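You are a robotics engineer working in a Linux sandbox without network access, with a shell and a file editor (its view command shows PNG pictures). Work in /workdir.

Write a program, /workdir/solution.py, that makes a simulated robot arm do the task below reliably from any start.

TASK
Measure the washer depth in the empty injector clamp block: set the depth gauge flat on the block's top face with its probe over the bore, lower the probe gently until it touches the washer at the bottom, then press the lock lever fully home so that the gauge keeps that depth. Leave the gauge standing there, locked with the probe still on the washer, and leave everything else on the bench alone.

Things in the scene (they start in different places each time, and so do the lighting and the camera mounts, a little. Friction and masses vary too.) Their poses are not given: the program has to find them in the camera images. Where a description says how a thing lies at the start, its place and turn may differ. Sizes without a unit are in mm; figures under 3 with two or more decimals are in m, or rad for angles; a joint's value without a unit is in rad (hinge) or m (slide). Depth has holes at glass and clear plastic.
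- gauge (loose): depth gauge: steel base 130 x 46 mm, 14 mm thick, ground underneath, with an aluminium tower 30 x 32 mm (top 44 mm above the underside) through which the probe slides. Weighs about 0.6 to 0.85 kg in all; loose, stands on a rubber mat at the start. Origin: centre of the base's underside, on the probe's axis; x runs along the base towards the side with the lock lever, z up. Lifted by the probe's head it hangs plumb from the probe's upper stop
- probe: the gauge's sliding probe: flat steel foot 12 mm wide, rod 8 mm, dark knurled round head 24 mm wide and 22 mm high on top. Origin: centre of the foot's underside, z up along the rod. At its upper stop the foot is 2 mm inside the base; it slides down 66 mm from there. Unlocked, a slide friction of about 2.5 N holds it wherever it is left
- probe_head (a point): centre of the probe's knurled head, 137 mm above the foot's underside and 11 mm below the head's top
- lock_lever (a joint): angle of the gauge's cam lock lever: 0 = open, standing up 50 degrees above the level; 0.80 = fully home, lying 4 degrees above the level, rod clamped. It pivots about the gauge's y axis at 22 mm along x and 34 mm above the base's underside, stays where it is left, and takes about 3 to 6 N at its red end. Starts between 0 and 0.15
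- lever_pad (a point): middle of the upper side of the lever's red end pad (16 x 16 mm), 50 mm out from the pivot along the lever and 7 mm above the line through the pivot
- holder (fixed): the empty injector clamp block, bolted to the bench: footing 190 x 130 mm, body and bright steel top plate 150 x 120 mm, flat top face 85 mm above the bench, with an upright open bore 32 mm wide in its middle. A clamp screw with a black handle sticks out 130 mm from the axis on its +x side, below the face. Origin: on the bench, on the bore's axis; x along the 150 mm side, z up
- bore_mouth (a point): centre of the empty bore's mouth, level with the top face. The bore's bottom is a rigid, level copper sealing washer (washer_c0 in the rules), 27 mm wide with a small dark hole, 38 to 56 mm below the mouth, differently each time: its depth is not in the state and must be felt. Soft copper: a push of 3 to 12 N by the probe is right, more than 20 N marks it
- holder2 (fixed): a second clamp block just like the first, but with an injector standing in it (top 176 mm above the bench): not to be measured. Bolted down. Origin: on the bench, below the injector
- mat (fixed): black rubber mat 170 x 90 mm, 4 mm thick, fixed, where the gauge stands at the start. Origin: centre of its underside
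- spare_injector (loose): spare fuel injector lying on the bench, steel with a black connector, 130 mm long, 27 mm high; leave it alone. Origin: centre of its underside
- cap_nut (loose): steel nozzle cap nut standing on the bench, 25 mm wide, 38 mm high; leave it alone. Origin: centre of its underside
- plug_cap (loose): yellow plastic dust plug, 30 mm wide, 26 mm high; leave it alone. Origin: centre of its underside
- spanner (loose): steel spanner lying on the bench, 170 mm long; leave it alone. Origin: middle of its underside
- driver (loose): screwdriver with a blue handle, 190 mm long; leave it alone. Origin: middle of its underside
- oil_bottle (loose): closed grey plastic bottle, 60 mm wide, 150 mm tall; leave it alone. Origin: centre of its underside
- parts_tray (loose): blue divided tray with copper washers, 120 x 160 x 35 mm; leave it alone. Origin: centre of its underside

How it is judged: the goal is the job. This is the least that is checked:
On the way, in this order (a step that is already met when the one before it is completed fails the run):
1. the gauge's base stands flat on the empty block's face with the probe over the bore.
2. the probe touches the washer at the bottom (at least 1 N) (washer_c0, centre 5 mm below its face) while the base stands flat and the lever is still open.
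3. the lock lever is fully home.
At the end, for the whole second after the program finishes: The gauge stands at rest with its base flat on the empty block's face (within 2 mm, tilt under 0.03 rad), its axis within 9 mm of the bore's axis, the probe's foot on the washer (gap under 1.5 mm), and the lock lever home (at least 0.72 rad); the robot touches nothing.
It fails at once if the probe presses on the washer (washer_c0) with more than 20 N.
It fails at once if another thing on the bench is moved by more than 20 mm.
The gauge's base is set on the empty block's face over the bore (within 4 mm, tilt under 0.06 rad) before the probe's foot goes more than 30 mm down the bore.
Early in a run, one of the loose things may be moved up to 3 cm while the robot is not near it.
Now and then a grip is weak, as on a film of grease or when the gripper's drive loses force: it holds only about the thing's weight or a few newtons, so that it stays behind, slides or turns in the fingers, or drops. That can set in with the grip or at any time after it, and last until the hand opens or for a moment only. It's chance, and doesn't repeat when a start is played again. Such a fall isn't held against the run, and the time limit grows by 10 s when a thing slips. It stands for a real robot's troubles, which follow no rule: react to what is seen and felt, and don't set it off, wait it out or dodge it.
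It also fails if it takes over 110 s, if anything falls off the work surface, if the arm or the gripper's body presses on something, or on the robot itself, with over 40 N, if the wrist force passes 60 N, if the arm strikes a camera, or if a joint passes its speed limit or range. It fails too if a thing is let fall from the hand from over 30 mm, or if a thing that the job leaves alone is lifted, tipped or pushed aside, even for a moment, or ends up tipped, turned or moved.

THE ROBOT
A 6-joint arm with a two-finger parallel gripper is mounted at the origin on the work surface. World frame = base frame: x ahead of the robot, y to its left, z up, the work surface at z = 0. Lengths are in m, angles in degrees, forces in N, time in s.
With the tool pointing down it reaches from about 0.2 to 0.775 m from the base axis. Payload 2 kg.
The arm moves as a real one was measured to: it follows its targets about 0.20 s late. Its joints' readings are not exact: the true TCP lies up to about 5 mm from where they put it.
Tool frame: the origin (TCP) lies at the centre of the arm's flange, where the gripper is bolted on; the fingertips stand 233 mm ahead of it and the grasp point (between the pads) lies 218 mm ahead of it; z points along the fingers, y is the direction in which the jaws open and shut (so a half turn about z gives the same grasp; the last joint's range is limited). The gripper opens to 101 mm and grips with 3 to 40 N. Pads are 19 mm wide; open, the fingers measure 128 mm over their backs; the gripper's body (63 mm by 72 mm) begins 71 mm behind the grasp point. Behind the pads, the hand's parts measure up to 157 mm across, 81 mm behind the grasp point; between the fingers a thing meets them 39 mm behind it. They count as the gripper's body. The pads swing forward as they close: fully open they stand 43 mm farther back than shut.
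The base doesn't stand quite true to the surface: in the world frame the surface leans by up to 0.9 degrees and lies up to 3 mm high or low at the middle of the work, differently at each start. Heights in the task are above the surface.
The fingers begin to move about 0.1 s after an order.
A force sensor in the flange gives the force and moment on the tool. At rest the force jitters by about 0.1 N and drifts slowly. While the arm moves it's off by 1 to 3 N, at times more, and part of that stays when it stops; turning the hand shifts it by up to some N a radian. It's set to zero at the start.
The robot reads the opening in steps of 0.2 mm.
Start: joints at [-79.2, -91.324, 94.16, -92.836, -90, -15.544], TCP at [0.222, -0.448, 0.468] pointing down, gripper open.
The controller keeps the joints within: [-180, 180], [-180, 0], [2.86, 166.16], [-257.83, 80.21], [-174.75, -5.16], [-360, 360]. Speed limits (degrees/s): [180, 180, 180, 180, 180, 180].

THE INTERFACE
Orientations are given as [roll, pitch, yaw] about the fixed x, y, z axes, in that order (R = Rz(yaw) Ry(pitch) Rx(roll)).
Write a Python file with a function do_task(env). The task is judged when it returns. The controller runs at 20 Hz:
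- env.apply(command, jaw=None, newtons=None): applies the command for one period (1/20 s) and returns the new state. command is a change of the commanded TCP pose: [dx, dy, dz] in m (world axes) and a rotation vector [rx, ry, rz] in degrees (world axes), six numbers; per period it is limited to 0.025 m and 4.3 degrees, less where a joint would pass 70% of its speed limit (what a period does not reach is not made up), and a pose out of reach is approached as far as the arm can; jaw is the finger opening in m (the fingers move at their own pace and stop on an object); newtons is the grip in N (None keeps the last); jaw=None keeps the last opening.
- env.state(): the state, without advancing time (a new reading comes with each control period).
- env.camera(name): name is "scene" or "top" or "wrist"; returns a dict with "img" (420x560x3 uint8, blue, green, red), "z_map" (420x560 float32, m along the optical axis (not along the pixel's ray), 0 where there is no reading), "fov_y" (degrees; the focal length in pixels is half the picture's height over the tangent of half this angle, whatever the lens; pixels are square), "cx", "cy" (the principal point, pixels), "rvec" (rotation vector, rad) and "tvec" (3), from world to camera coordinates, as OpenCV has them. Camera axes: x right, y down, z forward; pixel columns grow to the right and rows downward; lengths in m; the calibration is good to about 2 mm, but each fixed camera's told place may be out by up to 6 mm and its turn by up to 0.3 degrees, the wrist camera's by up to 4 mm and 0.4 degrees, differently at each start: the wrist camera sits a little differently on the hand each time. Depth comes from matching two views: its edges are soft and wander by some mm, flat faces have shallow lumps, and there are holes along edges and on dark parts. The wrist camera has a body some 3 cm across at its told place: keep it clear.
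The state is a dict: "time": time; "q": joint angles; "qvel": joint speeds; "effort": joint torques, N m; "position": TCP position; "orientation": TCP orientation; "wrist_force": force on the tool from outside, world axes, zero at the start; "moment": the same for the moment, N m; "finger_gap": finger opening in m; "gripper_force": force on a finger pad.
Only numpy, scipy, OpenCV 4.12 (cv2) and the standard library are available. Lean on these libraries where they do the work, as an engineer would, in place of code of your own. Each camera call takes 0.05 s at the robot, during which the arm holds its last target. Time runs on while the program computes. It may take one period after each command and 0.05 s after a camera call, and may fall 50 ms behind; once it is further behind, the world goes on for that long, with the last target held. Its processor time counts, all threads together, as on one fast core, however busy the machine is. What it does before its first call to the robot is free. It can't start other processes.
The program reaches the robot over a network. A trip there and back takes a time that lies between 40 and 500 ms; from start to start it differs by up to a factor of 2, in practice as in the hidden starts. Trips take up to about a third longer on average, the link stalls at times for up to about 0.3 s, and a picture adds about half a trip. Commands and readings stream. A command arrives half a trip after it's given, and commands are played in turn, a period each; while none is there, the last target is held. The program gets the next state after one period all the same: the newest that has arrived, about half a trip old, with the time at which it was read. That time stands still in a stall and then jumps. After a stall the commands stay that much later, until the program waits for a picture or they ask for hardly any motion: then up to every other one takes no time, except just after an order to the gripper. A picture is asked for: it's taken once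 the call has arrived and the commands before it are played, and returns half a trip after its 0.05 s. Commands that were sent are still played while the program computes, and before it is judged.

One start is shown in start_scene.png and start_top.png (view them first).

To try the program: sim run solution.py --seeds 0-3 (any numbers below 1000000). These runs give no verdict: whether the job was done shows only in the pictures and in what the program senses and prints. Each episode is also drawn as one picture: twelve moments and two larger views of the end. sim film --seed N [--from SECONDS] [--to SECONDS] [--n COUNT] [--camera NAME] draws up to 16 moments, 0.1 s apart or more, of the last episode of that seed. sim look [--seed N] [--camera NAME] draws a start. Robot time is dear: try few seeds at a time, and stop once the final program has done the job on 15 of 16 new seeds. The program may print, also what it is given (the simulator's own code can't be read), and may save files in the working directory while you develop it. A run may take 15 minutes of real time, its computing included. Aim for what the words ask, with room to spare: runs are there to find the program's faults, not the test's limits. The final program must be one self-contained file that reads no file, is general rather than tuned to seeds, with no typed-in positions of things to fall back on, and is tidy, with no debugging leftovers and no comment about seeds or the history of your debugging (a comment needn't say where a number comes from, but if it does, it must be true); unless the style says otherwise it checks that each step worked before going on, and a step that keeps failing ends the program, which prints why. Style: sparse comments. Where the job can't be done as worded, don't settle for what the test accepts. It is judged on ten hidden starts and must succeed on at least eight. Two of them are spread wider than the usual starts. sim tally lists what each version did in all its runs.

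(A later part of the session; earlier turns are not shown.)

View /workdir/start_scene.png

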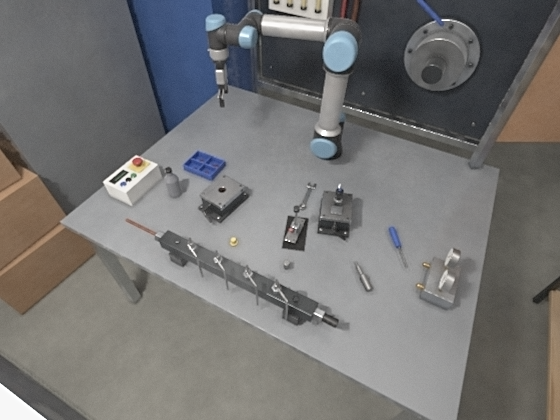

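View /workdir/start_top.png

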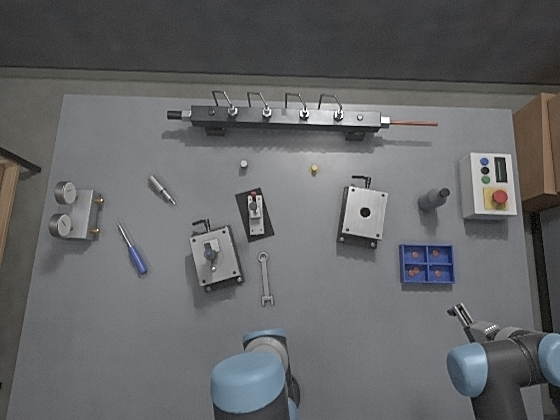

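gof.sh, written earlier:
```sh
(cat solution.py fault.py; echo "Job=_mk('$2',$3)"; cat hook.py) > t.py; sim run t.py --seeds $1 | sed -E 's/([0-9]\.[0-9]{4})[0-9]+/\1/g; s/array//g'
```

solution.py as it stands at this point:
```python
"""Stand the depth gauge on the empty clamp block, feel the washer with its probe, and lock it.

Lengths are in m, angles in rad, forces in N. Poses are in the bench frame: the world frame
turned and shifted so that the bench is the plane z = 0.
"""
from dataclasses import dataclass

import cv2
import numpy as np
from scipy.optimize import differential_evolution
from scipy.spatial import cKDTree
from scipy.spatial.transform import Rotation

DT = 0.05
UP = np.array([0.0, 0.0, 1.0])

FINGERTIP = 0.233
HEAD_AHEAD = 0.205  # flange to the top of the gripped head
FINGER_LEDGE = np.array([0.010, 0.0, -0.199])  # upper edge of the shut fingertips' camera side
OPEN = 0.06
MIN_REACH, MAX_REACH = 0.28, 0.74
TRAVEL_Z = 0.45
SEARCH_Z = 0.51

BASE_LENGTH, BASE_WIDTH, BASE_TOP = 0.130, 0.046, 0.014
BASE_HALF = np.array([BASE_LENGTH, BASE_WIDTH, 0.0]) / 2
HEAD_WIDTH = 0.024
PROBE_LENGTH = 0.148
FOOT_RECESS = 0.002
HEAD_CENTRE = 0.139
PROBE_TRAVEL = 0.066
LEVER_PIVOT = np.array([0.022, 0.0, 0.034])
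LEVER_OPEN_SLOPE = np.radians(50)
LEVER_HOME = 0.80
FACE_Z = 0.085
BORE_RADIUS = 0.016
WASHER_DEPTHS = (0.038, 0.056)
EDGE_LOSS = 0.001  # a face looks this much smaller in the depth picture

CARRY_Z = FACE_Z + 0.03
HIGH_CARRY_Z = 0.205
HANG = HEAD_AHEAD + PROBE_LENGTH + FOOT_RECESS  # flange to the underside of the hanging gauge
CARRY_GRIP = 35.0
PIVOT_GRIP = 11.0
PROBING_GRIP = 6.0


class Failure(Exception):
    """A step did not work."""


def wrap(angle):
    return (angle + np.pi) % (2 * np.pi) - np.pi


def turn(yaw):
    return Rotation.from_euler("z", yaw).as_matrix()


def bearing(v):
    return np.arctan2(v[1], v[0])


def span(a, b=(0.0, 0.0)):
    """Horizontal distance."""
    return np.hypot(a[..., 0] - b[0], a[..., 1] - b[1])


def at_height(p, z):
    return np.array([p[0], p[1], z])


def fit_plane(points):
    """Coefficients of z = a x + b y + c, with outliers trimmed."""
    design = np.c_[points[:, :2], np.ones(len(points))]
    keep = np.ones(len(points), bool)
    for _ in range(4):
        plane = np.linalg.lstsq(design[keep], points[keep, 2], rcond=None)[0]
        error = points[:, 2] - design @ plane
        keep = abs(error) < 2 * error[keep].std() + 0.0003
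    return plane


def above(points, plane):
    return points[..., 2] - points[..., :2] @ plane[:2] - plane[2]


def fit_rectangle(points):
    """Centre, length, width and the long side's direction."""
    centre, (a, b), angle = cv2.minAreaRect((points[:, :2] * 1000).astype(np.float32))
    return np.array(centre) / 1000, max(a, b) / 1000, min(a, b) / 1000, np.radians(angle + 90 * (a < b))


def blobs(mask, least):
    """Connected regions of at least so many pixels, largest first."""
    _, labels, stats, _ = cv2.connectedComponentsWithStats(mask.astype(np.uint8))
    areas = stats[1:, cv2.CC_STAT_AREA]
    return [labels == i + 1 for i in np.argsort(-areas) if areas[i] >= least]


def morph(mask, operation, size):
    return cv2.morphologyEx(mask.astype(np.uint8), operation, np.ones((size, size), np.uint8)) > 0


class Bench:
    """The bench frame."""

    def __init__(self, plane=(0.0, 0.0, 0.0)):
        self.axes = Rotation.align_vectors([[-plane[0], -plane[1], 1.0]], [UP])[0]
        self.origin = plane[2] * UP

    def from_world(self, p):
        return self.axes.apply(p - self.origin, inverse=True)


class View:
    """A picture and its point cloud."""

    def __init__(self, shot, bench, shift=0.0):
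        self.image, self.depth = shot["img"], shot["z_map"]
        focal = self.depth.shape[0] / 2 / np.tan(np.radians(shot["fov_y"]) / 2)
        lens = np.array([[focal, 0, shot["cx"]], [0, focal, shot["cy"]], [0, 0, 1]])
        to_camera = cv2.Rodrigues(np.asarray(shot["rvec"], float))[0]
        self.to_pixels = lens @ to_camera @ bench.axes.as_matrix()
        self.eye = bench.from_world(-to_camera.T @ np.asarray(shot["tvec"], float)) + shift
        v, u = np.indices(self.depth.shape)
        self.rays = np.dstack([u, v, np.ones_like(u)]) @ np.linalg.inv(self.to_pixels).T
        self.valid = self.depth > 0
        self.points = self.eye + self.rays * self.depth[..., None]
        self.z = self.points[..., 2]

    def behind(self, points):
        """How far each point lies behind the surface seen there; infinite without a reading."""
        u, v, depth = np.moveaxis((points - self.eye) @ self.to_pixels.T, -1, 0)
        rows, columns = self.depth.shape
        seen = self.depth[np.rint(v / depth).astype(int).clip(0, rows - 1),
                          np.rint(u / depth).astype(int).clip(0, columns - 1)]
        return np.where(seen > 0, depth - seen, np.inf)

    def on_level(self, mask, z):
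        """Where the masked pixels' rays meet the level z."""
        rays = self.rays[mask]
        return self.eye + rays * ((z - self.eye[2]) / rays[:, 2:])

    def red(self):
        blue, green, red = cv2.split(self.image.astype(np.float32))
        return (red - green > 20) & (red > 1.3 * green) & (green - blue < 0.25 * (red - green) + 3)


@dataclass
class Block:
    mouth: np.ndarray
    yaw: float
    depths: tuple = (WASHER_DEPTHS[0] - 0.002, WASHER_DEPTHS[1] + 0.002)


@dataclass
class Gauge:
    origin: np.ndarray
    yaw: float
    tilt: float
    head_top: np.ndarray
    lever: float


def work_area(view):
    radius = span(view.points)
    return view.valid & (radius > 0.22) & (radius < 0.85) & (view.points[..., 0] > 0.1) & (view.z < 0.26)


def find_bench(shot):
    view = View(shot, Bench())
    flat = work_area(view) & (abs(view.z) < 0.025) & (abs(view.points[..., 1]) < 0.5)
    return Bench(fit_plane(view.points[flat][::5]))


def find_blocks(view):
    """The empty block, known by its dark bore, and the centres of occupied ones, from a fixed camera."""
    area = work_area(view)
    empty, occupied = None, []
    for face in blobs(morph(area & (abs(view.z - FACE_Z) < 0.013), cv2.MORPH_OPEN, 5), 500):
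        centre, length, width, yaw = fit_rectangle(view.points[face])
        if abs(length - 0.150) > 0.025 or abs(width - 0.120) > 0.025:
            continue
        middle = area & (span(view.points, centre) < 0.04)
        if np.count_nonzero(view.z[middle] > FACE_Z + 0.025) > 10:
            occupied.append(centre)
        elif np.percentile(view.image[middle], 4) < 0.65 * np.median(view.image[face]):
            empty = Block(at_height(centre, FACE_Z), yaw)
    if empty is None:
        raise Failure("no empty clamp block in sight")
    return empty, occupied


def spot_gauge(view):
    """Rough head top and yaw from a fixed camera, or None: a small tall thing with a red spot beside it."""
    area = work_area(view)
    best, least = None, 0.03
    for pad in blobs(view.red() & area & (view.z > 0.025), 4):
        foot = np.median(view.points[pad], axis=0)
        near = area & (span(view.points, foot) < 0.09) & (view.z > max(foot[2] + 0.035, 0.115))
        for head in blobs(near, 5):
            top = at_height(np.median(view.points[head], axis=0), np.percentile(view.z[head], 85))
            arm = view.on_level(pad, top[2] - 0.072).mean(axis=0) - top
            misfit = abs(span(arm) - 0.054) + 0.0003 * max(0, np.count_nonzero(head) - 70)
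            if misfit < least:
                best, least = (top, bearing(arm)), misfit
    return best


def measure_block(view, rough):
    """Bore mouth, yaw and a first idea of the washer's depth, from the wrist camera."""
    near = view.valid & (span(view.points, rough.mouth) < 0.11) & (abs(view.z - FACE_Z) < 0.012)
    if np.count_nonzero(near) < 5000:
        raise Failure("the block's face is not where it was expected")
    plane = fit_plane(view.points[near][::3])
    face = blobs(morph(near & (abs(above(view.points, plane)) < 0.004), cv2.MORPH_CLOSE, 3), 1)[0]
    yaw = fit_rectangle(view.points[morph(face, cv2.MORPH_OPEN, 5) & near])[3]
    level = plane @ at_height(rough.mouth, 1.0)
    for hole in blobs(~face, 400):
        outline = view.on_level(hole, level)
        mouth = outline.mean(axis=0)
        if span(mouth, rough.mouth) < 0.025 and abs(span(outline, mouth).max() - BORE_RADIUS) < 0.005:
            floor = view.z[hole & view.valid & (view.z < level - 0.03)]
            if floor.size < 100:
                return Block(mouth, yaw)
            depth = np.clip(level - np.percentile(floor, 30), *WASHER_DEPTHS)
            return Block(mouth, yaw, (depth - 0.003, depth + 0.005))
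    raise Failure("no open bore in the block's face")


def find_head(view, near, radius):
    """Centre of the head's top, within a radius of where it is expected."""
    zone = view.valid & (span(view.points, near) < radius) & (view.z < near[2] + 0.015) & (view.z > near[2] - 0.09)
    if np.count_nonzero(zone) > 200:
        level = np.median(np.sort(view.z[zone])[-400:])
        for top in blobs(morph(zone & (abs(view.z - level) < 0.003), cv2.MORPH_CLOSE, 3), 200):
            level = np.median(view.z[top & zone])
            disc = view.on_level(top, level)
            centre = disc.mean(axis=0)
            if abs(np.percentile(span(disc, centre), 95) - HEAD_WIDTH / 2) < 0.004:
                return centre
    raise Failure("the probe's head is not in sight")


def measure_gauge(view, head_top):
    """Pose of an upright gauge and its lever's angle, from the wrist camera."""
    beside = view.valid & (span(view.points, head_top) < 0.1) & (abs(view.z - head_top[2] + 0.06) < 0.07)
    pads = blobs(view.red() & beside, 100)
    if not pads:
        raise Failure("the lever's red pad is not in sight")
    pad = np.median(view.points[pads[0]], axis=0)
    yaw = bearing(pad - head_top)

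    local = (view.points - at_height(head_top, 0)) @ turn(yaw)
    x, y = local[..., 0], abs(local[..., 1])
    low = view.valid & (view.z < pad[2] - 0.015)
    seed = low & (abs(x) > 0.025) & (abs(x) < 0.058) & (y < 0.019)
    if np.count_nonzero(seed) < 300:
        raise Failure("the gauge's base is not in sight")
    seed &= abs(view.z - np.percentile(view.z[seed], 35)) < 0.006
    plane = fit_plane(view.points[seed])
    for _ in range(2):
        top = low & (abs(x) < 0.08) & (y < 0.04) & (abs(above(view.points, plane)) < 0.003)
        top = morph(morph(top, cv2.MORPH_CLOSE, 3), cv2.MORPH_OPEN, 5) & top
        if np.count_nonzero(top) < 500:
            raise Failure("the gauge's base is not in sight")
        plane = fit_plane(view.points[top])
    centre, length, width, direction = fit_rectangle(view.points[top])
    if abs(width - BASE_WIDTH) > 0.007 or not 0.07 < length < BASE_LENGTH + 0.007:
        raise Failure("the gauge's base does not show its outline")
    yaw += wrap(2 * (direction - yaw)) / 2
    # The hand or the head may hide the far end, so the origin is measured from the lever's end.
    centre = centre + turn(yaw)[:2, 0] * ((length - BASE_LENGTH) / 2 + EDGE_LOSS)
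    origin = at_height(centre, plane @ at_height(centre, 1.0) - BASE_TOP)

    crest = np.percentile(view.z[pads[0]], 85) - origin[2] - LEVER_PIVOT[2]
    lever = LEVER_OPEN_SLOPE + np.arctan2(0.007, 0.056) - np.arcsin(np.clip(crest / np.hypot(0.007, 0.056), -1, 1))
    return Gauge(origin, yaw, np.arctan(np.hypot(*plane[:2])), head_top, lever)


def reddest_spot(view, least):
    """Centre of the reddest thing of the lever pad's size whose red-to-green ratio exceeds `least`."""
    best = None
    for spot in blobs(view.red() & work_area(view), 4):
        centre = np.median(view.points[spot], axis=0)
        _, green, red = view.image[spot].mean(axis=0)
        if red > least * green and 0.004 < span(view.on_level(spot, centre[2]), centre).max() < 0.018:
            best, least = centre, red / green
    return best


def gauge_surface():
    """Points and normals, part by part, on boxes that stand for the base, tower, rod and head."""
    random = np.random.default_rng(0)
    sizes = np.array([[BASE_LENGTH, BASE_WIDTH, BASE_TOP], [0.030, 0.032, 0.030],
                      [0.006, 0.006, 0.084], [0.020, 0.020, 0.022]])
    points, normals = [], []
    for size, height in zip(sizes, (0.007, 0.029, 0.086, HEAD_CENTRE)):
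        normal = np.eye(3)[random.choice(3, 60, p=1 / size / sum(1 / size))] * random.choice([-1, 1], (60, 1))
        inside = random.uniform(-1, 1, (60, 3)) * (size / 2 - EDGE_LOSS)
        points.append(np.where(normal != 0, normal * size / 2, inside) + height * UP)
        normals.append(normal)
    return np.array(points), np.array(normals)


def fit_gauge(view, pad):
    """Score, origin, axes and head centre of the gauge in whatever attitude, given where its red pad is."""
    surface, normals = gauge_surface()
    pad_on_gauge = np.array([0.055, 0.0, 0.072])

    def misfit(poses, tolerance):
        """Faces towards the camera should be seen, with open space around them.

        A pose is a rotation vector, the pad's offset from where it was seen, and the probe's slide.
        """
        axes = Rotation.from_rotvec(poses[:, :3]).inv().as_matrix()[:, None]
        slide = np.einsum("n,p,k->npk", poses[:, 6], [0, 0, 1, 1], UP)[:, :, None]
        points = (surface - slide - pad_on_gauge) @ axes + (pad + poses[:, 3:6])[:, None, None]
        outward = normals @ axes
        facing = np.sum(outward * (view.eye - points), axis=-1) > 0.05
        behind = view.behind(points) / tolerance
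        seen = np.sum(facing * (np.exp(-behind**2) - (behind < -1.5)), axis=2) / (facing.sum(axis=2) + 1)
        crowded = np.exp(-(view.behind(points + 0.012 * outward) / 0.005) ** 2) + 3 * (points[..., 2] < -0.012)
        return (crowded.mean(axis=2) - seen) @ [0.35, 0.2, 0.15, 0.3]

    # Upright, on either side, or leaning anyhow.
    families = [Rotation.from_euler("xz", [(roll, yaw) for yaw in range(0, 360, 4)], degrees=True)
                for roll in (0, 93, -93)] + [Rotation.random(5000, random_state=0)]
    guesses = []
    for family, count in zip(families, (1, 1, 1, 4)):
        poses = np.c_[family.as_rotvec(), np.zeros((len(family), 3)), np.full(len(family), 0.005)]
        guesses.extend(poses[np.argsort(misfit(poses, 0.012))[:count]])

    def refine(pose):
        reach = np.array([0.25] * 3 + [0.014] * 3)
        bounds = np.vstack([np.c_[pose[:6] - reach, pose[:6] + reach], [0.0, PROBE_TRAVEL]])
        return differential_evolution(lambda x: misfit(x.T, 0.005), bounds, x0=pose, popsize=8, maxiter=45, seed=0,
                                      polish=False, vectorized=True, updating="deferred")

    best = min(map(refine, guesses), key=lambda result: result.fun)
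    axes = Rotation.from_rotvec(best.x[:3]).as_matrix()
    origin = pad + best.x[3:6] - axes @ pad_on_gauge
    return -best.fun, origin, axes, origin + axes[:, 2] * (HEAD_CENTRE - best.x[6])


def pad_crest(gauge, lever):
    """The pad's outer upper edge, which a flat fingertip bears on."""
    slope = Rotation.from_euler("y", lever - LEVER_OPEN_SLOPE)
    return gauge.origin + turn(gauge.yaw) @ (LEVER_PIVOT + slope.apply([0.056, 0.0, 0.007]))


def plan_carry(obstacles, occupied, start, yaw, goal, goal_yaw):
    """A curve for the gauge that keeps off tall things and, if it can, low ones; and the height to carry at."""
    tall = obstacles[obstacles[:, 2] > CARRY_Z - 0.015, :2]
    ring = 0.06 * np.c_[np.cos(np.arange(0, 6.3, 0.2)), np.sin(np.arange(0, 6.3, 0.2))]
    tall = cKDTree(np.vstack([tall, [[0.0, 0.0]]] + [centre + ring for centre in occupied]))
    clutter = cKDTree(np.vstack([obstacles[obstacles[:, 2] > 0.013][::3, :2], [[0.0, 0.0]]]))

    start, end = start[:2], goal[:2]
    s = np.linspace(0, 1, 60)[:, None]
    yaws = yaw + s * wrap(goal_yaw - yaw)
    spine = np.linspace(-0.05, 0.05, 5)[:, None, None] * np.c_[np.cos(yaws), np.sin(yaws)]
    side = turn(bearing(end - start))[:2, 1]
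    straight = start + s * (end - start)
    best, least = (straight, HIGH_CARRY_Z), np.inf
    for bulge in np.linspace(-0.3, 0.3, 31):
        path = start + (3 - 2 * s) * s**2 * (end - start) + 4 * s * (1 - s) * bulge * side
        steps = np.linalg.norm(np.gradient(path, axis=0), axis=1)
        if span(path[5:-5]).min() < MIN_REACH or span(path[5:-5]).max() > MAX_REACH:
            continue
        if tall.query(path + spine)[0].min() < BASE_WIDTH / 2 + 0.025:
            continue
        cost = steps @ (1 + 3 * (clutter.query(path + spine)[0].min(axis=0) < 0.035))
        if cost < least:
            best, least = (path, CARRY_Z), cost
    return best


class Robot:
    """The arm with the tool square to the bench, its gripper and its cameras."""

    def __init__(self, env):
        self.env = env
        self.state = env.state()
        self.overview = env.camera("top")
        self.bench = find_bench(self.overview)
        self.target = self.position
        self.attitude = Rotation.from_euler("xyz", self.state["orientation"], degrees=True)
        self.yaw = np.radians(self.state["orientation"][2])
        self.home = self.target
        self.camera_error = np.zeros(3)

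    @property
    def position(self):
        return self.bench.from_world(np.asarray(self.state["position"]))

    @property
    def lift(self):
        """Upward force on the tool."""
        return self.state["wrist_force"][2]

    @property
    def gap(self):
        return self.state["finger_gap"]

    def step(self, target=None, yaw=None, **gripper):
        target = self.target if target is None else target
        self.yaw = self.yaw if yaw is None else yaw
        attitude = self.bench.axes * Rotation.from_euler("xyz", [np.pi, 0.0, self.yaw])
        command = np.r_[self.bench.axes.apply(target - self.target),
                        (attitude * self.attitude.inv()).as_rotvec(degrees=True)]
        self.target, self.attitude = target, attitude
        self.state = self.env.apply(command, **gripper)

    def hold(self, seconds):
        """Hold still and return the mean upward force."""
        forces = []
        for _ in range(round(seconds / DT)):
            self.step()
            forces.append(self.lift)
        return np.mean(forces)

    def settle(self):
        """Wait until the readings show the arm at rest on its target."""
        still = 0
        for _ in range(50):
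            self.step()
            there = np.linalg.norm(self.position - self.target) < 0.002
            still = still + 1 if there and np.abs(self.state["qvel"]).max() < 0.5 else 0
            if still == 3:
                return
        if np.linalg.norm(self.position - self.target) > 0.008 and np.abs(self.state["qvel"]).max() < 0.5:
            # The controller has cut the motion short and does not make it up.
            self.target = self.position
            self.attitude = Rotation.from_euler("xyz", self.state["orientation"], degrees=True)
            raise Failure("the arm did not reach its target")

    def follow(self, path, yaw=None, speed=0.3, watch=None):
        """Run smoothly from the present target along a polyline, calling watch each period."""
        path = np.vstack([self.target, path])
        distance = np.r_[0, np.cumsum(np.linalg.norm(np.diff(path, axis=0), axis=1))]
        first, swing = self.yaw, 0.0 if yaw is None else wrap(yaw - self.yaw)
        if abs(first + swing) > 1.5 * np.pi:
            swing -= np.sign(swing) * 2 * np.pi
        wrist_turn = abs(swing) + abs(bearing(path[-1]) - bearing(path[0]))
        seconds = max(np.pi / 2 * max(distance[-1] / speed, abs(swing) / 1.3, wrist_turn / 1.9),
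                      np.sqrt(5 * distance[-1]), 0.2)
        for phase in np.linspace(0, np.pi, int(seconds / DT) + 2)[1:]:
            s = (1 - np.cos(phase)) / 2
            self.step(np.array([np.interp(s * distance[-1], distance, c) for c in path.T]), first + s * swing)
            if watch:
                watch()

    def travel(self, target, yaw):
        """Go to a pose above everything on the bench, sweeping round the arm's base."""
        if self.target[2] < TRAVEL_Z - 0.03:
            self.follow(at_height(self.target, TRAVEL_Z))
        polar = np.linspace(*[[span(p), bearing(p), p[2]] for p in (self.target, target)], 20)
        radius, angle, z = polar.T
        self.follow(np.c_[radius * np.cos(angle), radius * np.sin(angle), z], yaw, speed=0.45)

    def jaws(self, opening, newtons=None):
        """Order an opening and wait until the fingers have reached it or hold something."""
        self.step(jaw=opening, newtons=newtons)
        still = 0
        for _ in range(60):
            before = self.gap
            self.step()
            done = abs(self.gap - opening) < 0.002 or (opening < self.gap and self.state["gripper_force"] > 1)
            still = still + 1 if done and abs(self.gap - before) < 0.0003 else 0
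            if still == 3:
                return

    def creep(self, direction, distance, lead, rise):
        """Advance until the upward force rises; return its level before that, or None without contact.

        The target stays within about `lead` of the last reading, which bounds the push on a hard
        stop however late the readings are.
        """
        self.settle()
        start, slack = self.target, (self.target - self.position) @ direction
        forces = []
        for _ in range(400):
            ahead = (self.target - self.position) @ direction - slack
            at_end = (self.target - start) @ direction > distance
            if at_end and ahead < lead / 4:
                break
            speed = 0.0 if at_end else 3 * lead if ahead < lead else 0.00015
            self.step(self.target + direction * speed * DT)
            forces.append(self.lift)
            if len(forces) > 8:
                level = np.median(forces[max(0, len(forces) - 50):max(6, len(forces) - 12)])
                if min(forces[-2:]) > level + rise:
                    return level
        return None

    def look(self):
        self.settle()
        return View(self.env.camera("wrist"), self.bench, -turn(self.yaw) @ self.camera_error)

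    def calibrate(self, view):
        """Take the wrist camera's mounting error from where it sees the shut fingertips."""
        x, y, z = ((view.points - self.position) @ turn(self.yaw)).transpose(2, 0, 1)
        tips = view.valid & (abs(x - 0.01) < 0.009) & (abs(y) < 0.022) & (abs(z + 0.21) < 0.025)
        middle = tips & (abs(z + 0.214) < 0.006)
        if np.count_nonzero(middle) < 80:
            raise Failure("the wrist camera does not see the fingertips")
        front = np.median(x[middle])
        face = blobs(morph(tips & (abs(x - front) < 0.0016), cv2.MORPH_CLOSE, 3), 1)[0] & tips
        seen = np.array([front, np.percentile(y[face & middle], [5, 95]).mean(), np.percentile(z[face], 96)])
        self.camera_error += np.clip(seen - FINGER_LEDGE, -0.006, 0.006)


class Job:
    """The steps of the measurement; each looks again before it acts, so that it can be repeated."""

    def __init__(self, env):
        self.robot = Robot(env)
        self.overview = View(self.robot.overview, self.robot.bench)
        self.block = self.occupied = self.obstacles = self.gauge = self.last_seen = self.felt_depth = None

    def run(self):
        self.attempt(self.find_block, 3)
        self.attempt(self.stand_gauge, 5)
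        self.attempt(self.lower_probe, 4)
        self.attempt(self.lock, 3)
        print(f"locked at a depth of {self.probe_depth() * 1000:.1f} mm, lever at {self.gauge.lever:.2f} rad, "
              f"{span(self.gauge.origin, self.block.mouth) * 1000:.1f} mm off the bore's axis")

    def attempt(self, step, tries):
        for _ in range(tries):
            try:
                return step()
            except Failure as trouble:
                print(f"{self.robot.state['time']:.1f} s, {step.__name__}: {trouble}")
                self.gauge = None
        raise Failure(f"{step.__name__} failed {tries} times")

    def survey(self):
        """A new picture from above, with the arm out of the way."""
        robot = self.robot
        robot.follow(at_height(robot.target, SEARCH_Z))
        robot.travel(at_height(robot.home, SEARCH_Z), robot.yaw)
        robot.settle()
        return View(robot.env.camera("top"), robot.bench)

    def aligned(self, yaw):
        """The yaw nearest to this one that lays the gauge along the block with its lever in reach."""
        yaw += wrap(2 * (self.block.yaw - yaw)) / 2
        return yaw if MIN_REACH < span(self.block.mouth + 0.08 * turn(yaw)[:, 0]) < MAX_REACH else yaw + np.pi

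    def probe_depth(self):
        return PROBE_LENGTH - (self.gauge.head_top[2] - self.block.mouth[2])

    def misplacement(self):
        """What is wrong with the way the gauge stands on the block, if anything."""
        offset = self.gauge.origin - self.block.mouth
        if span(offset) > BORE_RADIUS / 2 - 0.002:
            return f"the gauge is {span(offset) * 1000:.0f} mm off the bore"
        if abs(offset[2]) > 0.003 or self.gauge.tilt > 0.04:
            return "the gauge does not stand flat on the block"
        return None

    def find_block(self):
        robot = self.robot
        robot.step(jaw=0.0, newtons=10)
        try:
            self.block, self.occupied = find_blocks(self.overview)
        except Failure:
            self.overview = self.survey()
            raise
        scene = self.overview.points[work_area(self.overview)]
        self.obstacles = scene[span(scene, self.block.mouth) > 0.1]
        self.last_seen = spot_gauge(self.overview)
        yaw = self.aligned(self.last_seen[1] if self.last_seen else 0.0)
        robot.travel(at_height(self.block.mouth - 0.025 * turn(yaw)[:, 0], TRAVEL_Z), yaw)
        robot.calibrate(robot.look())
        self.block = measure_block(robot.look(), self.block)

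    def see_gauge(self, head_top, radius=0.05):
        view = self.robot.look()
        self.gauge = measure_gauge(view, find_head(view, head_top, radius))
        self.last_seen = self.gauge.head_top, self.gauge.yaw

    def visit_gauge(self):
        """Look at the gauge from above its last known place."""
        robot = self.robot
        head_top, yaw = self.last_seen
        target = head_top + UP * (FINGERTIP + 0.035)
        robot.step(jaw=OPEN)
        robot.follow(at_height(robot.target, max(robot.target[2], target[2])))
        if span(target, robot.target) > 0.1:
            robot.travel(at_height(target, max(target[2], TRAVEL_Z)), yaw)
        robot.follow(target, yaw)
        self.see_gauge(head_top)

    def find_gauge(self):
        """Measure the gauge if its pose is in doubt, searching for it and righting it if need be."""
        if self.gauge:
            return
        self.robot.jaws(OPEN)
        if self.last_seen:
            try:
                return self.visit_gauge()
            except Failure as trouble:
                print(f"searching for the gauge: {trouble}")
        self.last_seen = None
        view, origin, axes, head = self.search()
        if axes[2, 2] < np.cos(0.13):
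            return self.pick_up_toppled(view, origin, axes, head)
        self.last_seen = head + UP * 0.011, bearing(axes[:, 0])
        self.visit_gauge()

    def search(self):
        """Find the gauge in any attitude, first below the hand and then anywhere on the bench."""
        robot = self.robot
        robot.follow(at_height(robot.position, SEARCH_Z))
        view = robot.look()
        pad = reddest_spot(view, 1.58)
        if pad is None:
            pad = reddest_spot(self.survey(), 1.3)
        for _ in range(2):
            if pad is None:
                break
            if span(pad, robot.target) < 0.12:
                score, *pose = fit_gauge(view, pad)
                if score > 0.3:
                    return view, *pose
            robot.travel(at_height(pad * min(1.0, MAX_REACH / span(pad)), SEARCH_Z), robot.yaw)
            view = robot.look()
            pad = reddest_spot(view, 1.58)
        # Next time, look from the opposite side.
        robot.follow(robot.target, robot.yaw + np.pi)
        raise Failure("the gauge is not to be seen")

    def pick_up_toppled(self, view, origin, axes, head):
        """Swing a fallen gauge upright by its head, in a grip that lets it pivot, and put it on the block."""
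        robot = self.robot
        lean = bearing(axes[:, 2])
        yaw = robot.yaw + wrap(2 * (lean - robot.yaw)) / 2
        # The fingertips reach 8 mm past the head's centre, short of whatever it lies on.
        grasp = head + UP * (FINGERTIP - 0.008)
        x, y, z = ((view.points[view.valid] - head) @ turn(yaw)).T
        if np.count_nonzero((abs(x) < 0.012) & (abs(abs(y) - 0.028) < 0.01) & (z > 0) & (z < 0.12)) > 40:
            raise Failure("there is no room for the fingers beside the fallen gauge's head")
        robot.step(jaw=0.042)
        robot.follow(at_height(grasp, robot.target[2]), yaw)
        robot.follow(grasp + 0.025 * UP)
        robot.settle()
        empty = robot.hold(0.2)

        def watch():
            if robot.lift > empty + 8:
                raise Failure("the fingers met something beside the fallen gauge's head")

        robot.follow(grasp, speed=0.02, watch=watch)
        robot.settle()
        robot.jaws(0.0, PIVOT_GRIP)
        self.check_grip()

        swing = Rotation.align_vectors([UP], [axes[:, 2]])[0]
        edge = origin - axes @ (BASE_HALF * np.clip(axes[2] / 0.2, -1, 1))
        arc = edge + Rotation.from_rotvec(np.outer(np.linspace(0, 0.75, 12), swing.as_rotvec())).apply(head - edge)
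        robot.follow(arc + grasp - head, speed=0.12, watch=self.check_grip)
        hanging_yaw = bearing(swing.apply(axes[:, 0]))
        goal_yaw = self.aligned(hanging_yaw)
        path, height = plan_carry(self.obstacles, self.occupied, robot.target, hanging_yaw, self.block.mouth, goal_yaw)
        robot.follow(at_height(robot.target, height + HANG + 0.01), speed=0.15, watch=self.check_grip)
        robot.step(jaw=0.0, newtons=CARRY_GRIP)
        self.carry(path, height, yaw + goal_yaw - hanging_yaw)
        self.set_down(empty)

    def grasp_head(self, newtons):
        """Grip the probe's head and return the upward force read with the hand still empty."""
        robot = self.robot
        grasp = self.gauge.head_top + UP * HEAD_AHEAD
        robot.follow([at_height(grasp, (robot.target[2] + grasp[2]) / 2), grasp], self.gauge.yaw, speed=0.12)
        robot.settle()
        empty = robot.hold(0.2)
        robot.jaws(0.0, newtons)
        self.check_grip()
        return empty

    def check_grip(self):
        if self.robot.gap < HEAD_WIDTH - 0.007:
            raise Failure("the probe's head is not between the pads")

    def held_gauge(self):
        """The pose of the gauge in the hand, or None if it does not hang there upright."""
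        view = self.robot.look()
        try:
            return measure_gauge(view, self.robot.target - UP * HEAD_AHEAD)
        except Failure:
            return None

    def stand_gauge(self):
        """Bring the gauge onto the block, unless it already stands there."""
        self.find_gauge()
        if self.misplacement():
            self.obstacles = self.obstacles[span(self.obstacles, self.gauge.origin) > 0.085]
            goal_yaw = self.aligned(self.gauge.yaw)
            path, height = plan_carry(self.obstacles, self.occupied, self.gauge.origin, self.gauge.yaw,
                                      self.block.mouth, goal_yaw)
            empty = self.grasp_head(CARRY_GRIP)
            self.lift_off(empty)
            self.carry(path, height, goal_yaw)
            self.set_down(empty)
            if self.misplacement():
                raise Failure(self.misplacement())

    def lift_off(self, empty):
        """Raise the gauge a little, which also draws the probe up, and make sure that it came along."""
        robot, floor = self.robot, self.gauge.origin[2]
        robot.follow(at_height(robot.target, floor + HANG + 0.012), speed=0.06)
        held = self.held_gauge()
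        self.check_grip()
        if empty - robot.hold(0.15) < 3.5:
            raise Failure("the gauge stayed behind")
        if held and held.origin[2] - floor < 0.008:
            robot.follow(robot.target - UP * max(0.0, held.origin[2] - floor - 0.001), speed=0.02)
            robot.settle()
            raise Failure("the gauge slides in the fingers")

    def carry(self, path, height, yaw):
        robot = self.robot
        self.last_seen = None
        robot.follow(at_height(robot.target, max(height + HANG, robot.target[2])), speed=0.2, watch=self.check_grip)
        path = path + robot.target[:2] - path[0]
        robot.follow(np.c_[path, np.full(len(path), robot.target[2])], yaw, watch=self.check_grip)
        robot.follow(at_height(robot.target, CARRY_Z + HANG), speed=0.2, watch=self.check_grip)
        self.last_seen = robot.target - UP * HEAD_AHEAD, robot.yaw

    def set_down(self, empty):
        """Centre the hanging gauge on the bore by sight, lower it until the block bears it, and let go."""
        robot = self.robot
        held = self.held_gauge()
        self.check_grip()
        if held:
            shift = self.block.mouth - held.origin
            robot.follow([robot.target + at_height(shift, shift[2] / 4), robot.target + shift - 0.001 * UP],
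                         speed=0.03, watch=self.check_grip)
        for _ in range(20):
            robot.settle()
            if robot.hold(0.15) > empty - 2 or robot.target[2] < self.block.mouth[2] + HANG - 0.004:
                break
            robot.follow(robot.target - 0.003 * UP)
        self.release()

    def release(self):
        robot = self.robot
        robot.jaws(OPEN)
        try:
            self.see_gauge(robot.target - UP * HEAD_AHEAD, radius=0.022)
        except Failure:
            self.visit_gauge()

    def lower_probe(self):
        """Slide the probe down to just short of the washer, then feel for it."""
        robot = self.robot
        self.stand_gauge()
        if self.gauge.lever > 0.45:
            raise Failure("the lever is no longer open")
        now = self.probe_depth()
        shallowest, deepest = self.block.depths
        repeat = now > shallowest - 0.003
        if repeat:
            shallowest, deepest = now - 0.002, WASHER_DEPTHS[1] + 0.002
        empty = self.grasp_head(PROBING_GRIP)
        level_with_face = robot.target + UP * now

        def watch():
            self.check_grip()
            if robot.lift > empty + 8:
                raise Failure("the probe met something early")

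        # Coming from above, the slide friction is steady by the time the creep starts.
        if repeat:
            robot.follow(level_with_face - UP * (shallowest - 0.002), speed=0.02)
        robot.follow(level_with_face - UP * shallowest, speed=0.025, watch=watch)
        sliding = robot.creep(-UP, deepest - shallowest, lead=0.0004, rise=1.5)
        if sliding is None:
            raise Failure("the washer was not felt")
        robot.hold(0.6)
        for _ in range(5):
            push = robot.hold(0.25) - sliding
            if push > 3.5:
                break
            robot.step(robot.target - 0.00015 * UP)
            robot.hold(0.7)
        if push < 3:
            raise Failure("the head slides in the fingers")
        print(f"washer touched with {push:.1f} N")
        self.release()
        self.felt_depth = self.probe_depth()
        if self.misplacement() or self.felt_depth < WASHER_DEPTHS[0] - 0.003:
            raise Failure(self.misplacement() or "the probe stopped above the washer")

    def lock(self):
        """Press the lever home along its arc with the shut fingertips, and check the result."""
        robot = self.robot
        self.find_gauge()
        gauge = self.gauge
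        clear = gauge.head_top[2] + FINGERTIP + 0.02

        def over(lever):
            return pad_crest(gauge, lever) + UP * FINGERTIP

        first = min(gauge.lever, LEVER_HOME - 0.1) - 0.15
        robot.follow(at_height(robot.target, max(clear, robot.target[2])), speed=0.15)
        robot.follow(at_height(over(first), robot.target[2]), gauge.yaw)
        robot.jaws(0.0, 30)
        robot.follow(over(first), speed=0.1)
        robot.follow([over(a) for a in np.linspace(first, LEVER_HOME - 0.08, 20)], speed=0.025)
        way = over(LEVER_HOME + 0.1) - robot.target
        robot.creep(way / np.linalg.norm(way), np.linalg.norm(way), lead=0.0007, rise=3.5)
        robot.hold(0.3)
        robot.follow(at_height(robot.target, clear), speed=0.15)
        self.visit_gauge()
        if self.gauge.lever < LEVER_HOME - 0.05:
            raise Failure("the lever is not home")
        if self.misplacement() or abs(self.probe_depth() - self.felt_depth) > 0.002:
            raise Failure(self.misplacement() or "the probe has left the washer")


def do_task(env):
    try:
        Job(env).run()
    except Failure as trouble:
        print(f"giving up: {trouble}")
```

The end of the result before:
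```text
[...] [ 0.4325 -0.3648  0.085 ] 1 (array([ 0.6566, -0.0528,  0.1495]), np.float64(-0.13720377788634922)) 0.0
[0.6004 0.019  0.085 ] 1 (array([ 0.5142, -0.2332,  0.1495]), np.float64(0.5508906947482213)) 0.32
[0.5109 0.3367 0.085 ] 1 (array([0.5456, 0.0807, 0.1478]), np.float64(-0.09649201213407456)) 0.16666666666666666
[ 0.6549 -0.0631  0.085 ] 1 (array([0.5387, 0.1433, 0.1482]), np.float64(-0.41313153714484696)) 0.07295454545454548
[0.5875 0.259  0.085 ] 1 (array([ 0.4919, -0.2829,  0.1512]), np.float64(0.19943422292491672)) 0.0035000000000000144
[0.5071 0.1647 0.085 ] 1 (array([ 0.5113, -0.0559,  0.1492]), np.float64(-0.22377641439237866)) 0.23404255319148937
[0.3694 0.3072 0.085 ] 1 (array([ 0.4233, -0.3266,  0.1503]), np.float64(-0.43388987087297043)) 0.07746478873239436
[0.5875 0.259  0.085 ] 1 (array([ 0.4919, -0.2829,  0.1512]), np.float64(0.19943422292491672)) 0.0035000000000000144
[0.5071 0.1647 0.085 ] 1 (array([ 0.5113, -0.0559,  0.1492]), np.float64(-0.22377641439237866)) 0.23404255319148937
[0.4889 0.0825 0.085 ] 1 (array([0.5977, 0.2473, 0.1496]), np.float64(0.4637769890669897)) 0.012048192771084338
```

```bash
cd /workdir; python3 - <<'E'
s=open('solution.py').read()
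def rep(a,b):
    global s
    assert s.count(a)==1,a
    s=s.replace(a,b)
rep("abs(offset[2]) > 0.003 or self.gauge.tilt > 0.04","abs(offset[2]) > 0.002 or self.gauge.tilt > 0.03")
rep("span(offset) > BORE_RADIUS / 2 - 0.002","span(offset) > MAX_OFFSET")
rep("CARRY_Z = FACE_Z + 0.03\n","MAX_OFFSET = 0.006\nCARRY_Z = FACE_Z + 0.03\n")
rep('''            raise Failure("the wrist camera does not see the fingertips")''','''            print("the wrist camera does not see the fingertips; using its told place")
            return''')
rep('''        self.gauge = measure_gauge(view, find_head(view, head_top, radius))
        self.last_seen = self.gauge.head_top, self.gauge.yaw
''','''        gauge = measure_gauge(view, find_head(view, head_top, radius))
        rod = gauge.head_top - gauge.origin
        if span(rod) > 0.025 or not -0.004 < PROBE_LENGTH + FOOT_RECESS - rod[2] < PROBE_TRAVEL + 0.004:
            raise Failure("the head and the base seen do not fit together")
        self.gauge, self.last_seen = gauge, (gauge.head_top, gauge.yaw)
''')
rep("LEVER_HOME = 0.80\n","LEVER_HOME = 0.80\nPAD_CREST = np.array([0.056, 0.0, 0.007])  # the pad's outer upper edge, from the pivot along the lever\n")
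rep('''    lever = LEVER_OPEN_SLOPE + np.arctan2(0.007, 0.056) - np.arcsin(np.clip(crest / np.hypot(0.007, 0.056), -1, 1))
''','''    slope = np.arcsin(np.clip(crest / np.linalg.norm(PAD_CREST), -1, 1)) - np.arctan2(PAD_CREST[2], PAD_CREST[0])
''')
rep("head_top, lever)\n","head_top, LEVER_OPEN_SLOPE - slope)\n")
rep("slope.apply([0.056, 0.0, 0.007])","slope.apply(PAD_CREST)")
rep("The pad's outer upper edge, which a flat fingertip bears on.","Where a flat fingertip bears on the pad at this lever angle.")
rep("HEAD_AHEAD = 0.205  # flange to the top of the gripped head","HEAD_AHEAD = 0.205  # flange to the top of the gripped head")
open('solution.py','w').write(s)
E
sed -n 355,540p solution.py; sh gof.sh 4 carry 0.075;  sh gof.sh 11 carry 0.085; sh gof.sh 1 carry 0.08
```

```text
def plan_carry(obstacles, occupied, start, yaw, goal, goal_yaw):
    """A curve for the gauge that keeps off tall things and, if it can, low ones; and the height to carry at."""
    tall = obstacles[obstacles[:, 2] > CARRY_Z - 0.015, :2]
    ring = 0.06 * np.c_[np.cos(np.arange(0, 6.3, 0.2)), np.sin(np.arange(0, 6.3, 0.2))]
    tall = cKDTree(np.vstack([tall, [[0.0, 0.0]]] + [centre + ring for centre in occupied]))
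    clutter = cKDTree(np.vstack([obstacles[obstacles[:, 2] > 0.013][::3, :2], [[0.0, 0.0]]]))

    start, end = start[:2], goal[:2]
    s = np.linspace(0, 1, 60)[:, None]
    yaws = yaw + s * wrap(goal_yaw - yaw)
    spine = np.linspace(-0.05, 0.05, 5)[:, None, None] * np.c_[np.cos(yaws), np.sin(yaws)]
    side = turn(bearing(end - start))[:2, 1]
    straight = start + s * (end - start)
    best, least = (straight, HIGH_CARRY_Z), np.inf
    for bulge in np.linspace(-0.3, 0.3, 31):
        path = start + (3 - 2 * s) * s**2 * (end - start) + 4 * s * (1 - s) * bulge * side
        steps = np.linalg.norm(np.gradient(path, axis=0), axis=1)
        if span(path[5:-5]).min() < MIN_REACH or span(path[5:-5]).max() > MAX_REACH:
            continue
        if tall.query(path + spine)[0].min() < BASE_WIDTH / 2 + 0.025:
            continue
        cost = steps @ (1 + 3 * (clutter.query(path + spine)[0].min(axis=0) < 0.035))
        if cost < least:
            best, least = (path, CARRY_Z), cost
    return best


class Robot:
    """The arm with the tool square to the bench, its gripper and its cameras."""

    def __init__(self, env):
        self.env = env
        self.state = env.state()
        self.overview = env.camera("top")
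        self.bench = find_bench(self.overview)
        self.target = self.position
        self.attitude = Rotation.from_euler("xyz", self.state["orientation"], degrees=True)
        self.yaw = np.radians(self.state["orientation"][2])
        self.home = self.target
        self.camera_error = np.zeros(3)

    @property
    def position(self):
        return self.bench.from_world(np.asarray(self.state["position"]))

    @property
    def lift(self):
        """Upward force on the tool."""
        return self.state["wrist_force"][2]

    @property
    def gap(self):
        return self.state["finger_gap"]

    def step(self, target=None, yaw=None, **gripper):
        target = self.target if target is None else target
        self.yaw = self.yaw if yaw is None else yaw
        attitude = self.bench.axes * Rotation.from_euler("xyz", [np.pi, 0.0, self.yaw])
        command = np.r_[self.bench.axes.apply(target - self.target),
                        (attitude * self.attitude.inv()).as_rotvec(degrees=True)]
        self.target, self.attitude = target, attitude
        self.state = self.env.apply(command, **gripper)

    def hold(self, seconds):
        """Hold still and return the mean upward force."""
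        forces = []
        for _ in range(round(seconds / DT)):
            self.step()
            forces.append(self.lift)
        return np.mean(forces)

    def settle(self):
        """Wait until the readings show the arm at rest on its target."""
        still = 0
        for _ in range(50):
            self.step()
            there = np.linalg.norm(self.position - self.target) < 0.002
            still = still + 1 if there and np.abs(self.state["qvel"]).max() < 0.5 else 0
            if still == 3:
                return
        if np.linalg.norm(self.position - self.target) > 0.008 and np.abs(self.state["qvel"]).max() < 0.5:
            # The controller has cut the motion short and does not make it up.
            self.target = self.position
            self.attitude = Rotation.from_euler("xyz", self.state["orientation"], degrees=True)
            raise Failure("the arm did not reach its target")

    def follow(self, path, yaw=None, speed=0.3, watch=None):
        """Run smoothly from the present target along a polyline, calling watch each period."""
        path = np.vstack([self.target, path])
        distance = np.r_[0, np.cumsum(np.linalg.norm(np.diff(path, axis=0), axis=1))]
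        first, swing = self.yaw, 0.0 if yaw is None else wrap(yaw - self.yaw)
        if abs(first + swing) > 1.5 * np.pi:
            swing -= np.sign(swing) * 2 * np.pi
        wrist_turn = abs(swing) + abs(bearing(path[-1]) - bearing(path[0]))
        seconds = max(np.pi / 2 * max(distance[-1] / speed, abs(swing) / 1.3, wrist_turn / 1.9),
                      np.sqrt(5 * distance[-1]), 0.2)
        for phase in np.linspace(0, np.pi, int(seconds / DT) + 2)[1:]:
            s = (1 - np.cos(phase)) / 2
            self.step(np.array([np.interp(s * distance[-1], distance, c) for c in path.T]), first + s * swing)
            if watch:
                watch()

    def travel(self, target, yaw):
        """Go to a pose above everything on the bench, sweeping round the arm's base."""
        if self.target[2] < TRAVEL_Z - 0.03:
            self.follow(at_height(self.target, TRAVEL_Z))
        polar = np.linspace(*[[span(p), bearing(p), p[2]] for p in (self.target, target)], 20)
        radius, angle, z = polar.T
        self.follow(np.c_[radius * np.cos(angle), radius * np.sin(angle), z], yaw, speed=0.45)

    def jaws(self, opening, newtons=None):
        """Order an opening and wait until the fingers have reached it or hold something."""
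        self.step(jaw=opening, newtons=newtons)
        still = 0
        for _ in range(60):
            before = self.gap
            self.step()
            done = abs(self.gap - opening) < 0.002 or (opening < self.gap and self.state["gripper_force"] > 1)
            still = still + 1 if done and abs(self.gap - before) < 0.0003 else 0
            if still == 3:
                return

    def creep(self, direction, distance, lead, rise):
        """Advance until the upward force rises; return its level before that, or None without contact.

        The target stays within about `lead` of the last reading, which bounds the push on a hard
        stop however late the readings are.
        """
        self.settle()
        start, slack = self.target, (self.target - self.position) @ direction
        forces = []
        for _ in range(400):
            ahead = (self.target - self.position) @ direction - slack
            at_end = (self.target - start) @ direction > distance
            if at_end and ahead < lead / 4:
                break
            speed = 0.0 if at_end else 3 * lead if ahead < lead else 0.00015
            self.step(self.target + direction * speed * DT)
            forces.append(self.lift)
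            if len(forces) > 8:
                level = np.median(forces[max(0, len(forces) - 50):max(6, len(forces) - 12)])
                if min(forces[-2:]) > level + rise:
                    return level
        return None

    def look(self):
        self.settle()
        return View(self.env.camera("wrist"), self.bench, -turn(self.yaw) @ self.camera_error)

    def calibrate(self, view):
        """Take the wrist camera's mounting error from where it sees the shut fingertips."""
        x, y, z = ((view.points - self.position) @ turn(self.yaw)).transpose(2, 0, 1)
        tips = view.valid & (abs(x - 0.01) < 0.009) & (abs(y) < 0.022) & (abs(z + 0.21) < 0.025)
        middle = tips & (abs(z + 0.214) < 0.006)
        if np.count_nonzero(middle) < 80:
            print("the wrist camera does not see the fingertips; using its told place")
            return
        front = np.median(x[middle])
        face = blobs(morph(tips & (abs(x - front) < 0.0016), cv2.MORPH_CLOSE, 3), 1)[0] & tips
        seen = np.array([front, np.percentile(y[face & middle], [5, 95]).mean(), np.percentile(z[face], 96)])
        self.camera_error += np.clip(seen - FINGER_LEDGE, -0.006, 0.006)


class Job:
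    """The steps of the measurement; each looks again before it acts, so that it can be repeated."""

    def __init__(self, env):
        self.robot = Robot(env)
        self.overview = View(self.robot.overview, self.robot.bench)
        self.block = self.occupied = self.obstacles = self.gauge = self.last_seen = self.felt_depth = None

    def run(self):
        self.attempt(self.find_block, 3)
        self.attempt(self.stand_gauge, 5)
        self.attempt(self.lower_probe, 4)
        self.attempt(self.lock, 3)
        print(f"locked at a depth of {self.probe_depth() * 1000:.1f} mm, lever at {self.gauge.lever:.2f} rad, "
              f"{span(self.gauge.origin, self.block.mouth) * 1000:.1f} mm off the bore's axis")

    def attempt(self, step, tries):
        for _ in range(tries):
            try:
                return step()
            except Failure as trouble:
                print(f"{self.robot.state['time']:.1f} s, {step.__name__}: {trouble}")
                self.gauge = None
seed 4: ran (87.08 s, 0.89 s of it while the program computed)
  peaks (forces smoothed over 0.04 s; joint_speed as a share of its limit): {'wrist_N': 8.09, 'joint_speed': 0.42}
  printed:
    INJECT 17.75
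    19.3 s, stand_gauge: the probe's head is not between the pads
    searching for the gauge: the probe's head is not in sight
    31.8 s, stand_gauge: the gauge is not to be seen
    washer touched with 4.9 N
    locked at a depth of 49.4 mm, lever at 0.80 rad, 3.7 mm off the bore's axis
    data/run_17992154893.pkl
seed 4 drawn, picture: /workdir/pics/film_25_4.png
1 run
seed 11: ran (67.08 s, 0.06 s of it while the program computed)
  peaks (forces smoothed over 0.04 s; joint_speed as a share of its limit): {'wrist_N': 9.0, 'joint_speed': 0.41}
  printed:
    INJECT 19.8917
    21.0 s, stand_gauge: the probe's head is not between the pads
    35.0 s, stand_gauge: the gauge is not to be seen
    45.1 s, stand_gauge: the gauge is not to be seen
    55.2 s, stand_gauge: the gauge is not to be seen
    65.3 s, stand_gauge: the gauge is not to be seen
    giving up: stand_gauge failed 5 times
    data/run_17992155453.pkl
seed 11 drawn, picture: /workdir/pics/film_26_11.png
1 run
seed 1: ran (75.84 s, 0.73 s of it while the program computed)
  peaks (forces smoothed over 0.04 s; joint_speed as a share of its limit): {'wrist_N': 11.83, 'joint_speed': 0.54}
  printed:
    INJECT 16.675
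    18.2 s, stand_gauge: the probe's head is not between the pads
    searching for the gauge: the probe's head is not in sight
    washer touched with 7.8 N
    locked at a depth of 48.7 mm, lever at 0.81 rad, 1.5 mm off the bore's axis
    data/run_17992156223.pkl
seed 1 drawn, picture: /workdir/pics/film_27_1.png
1 run
```

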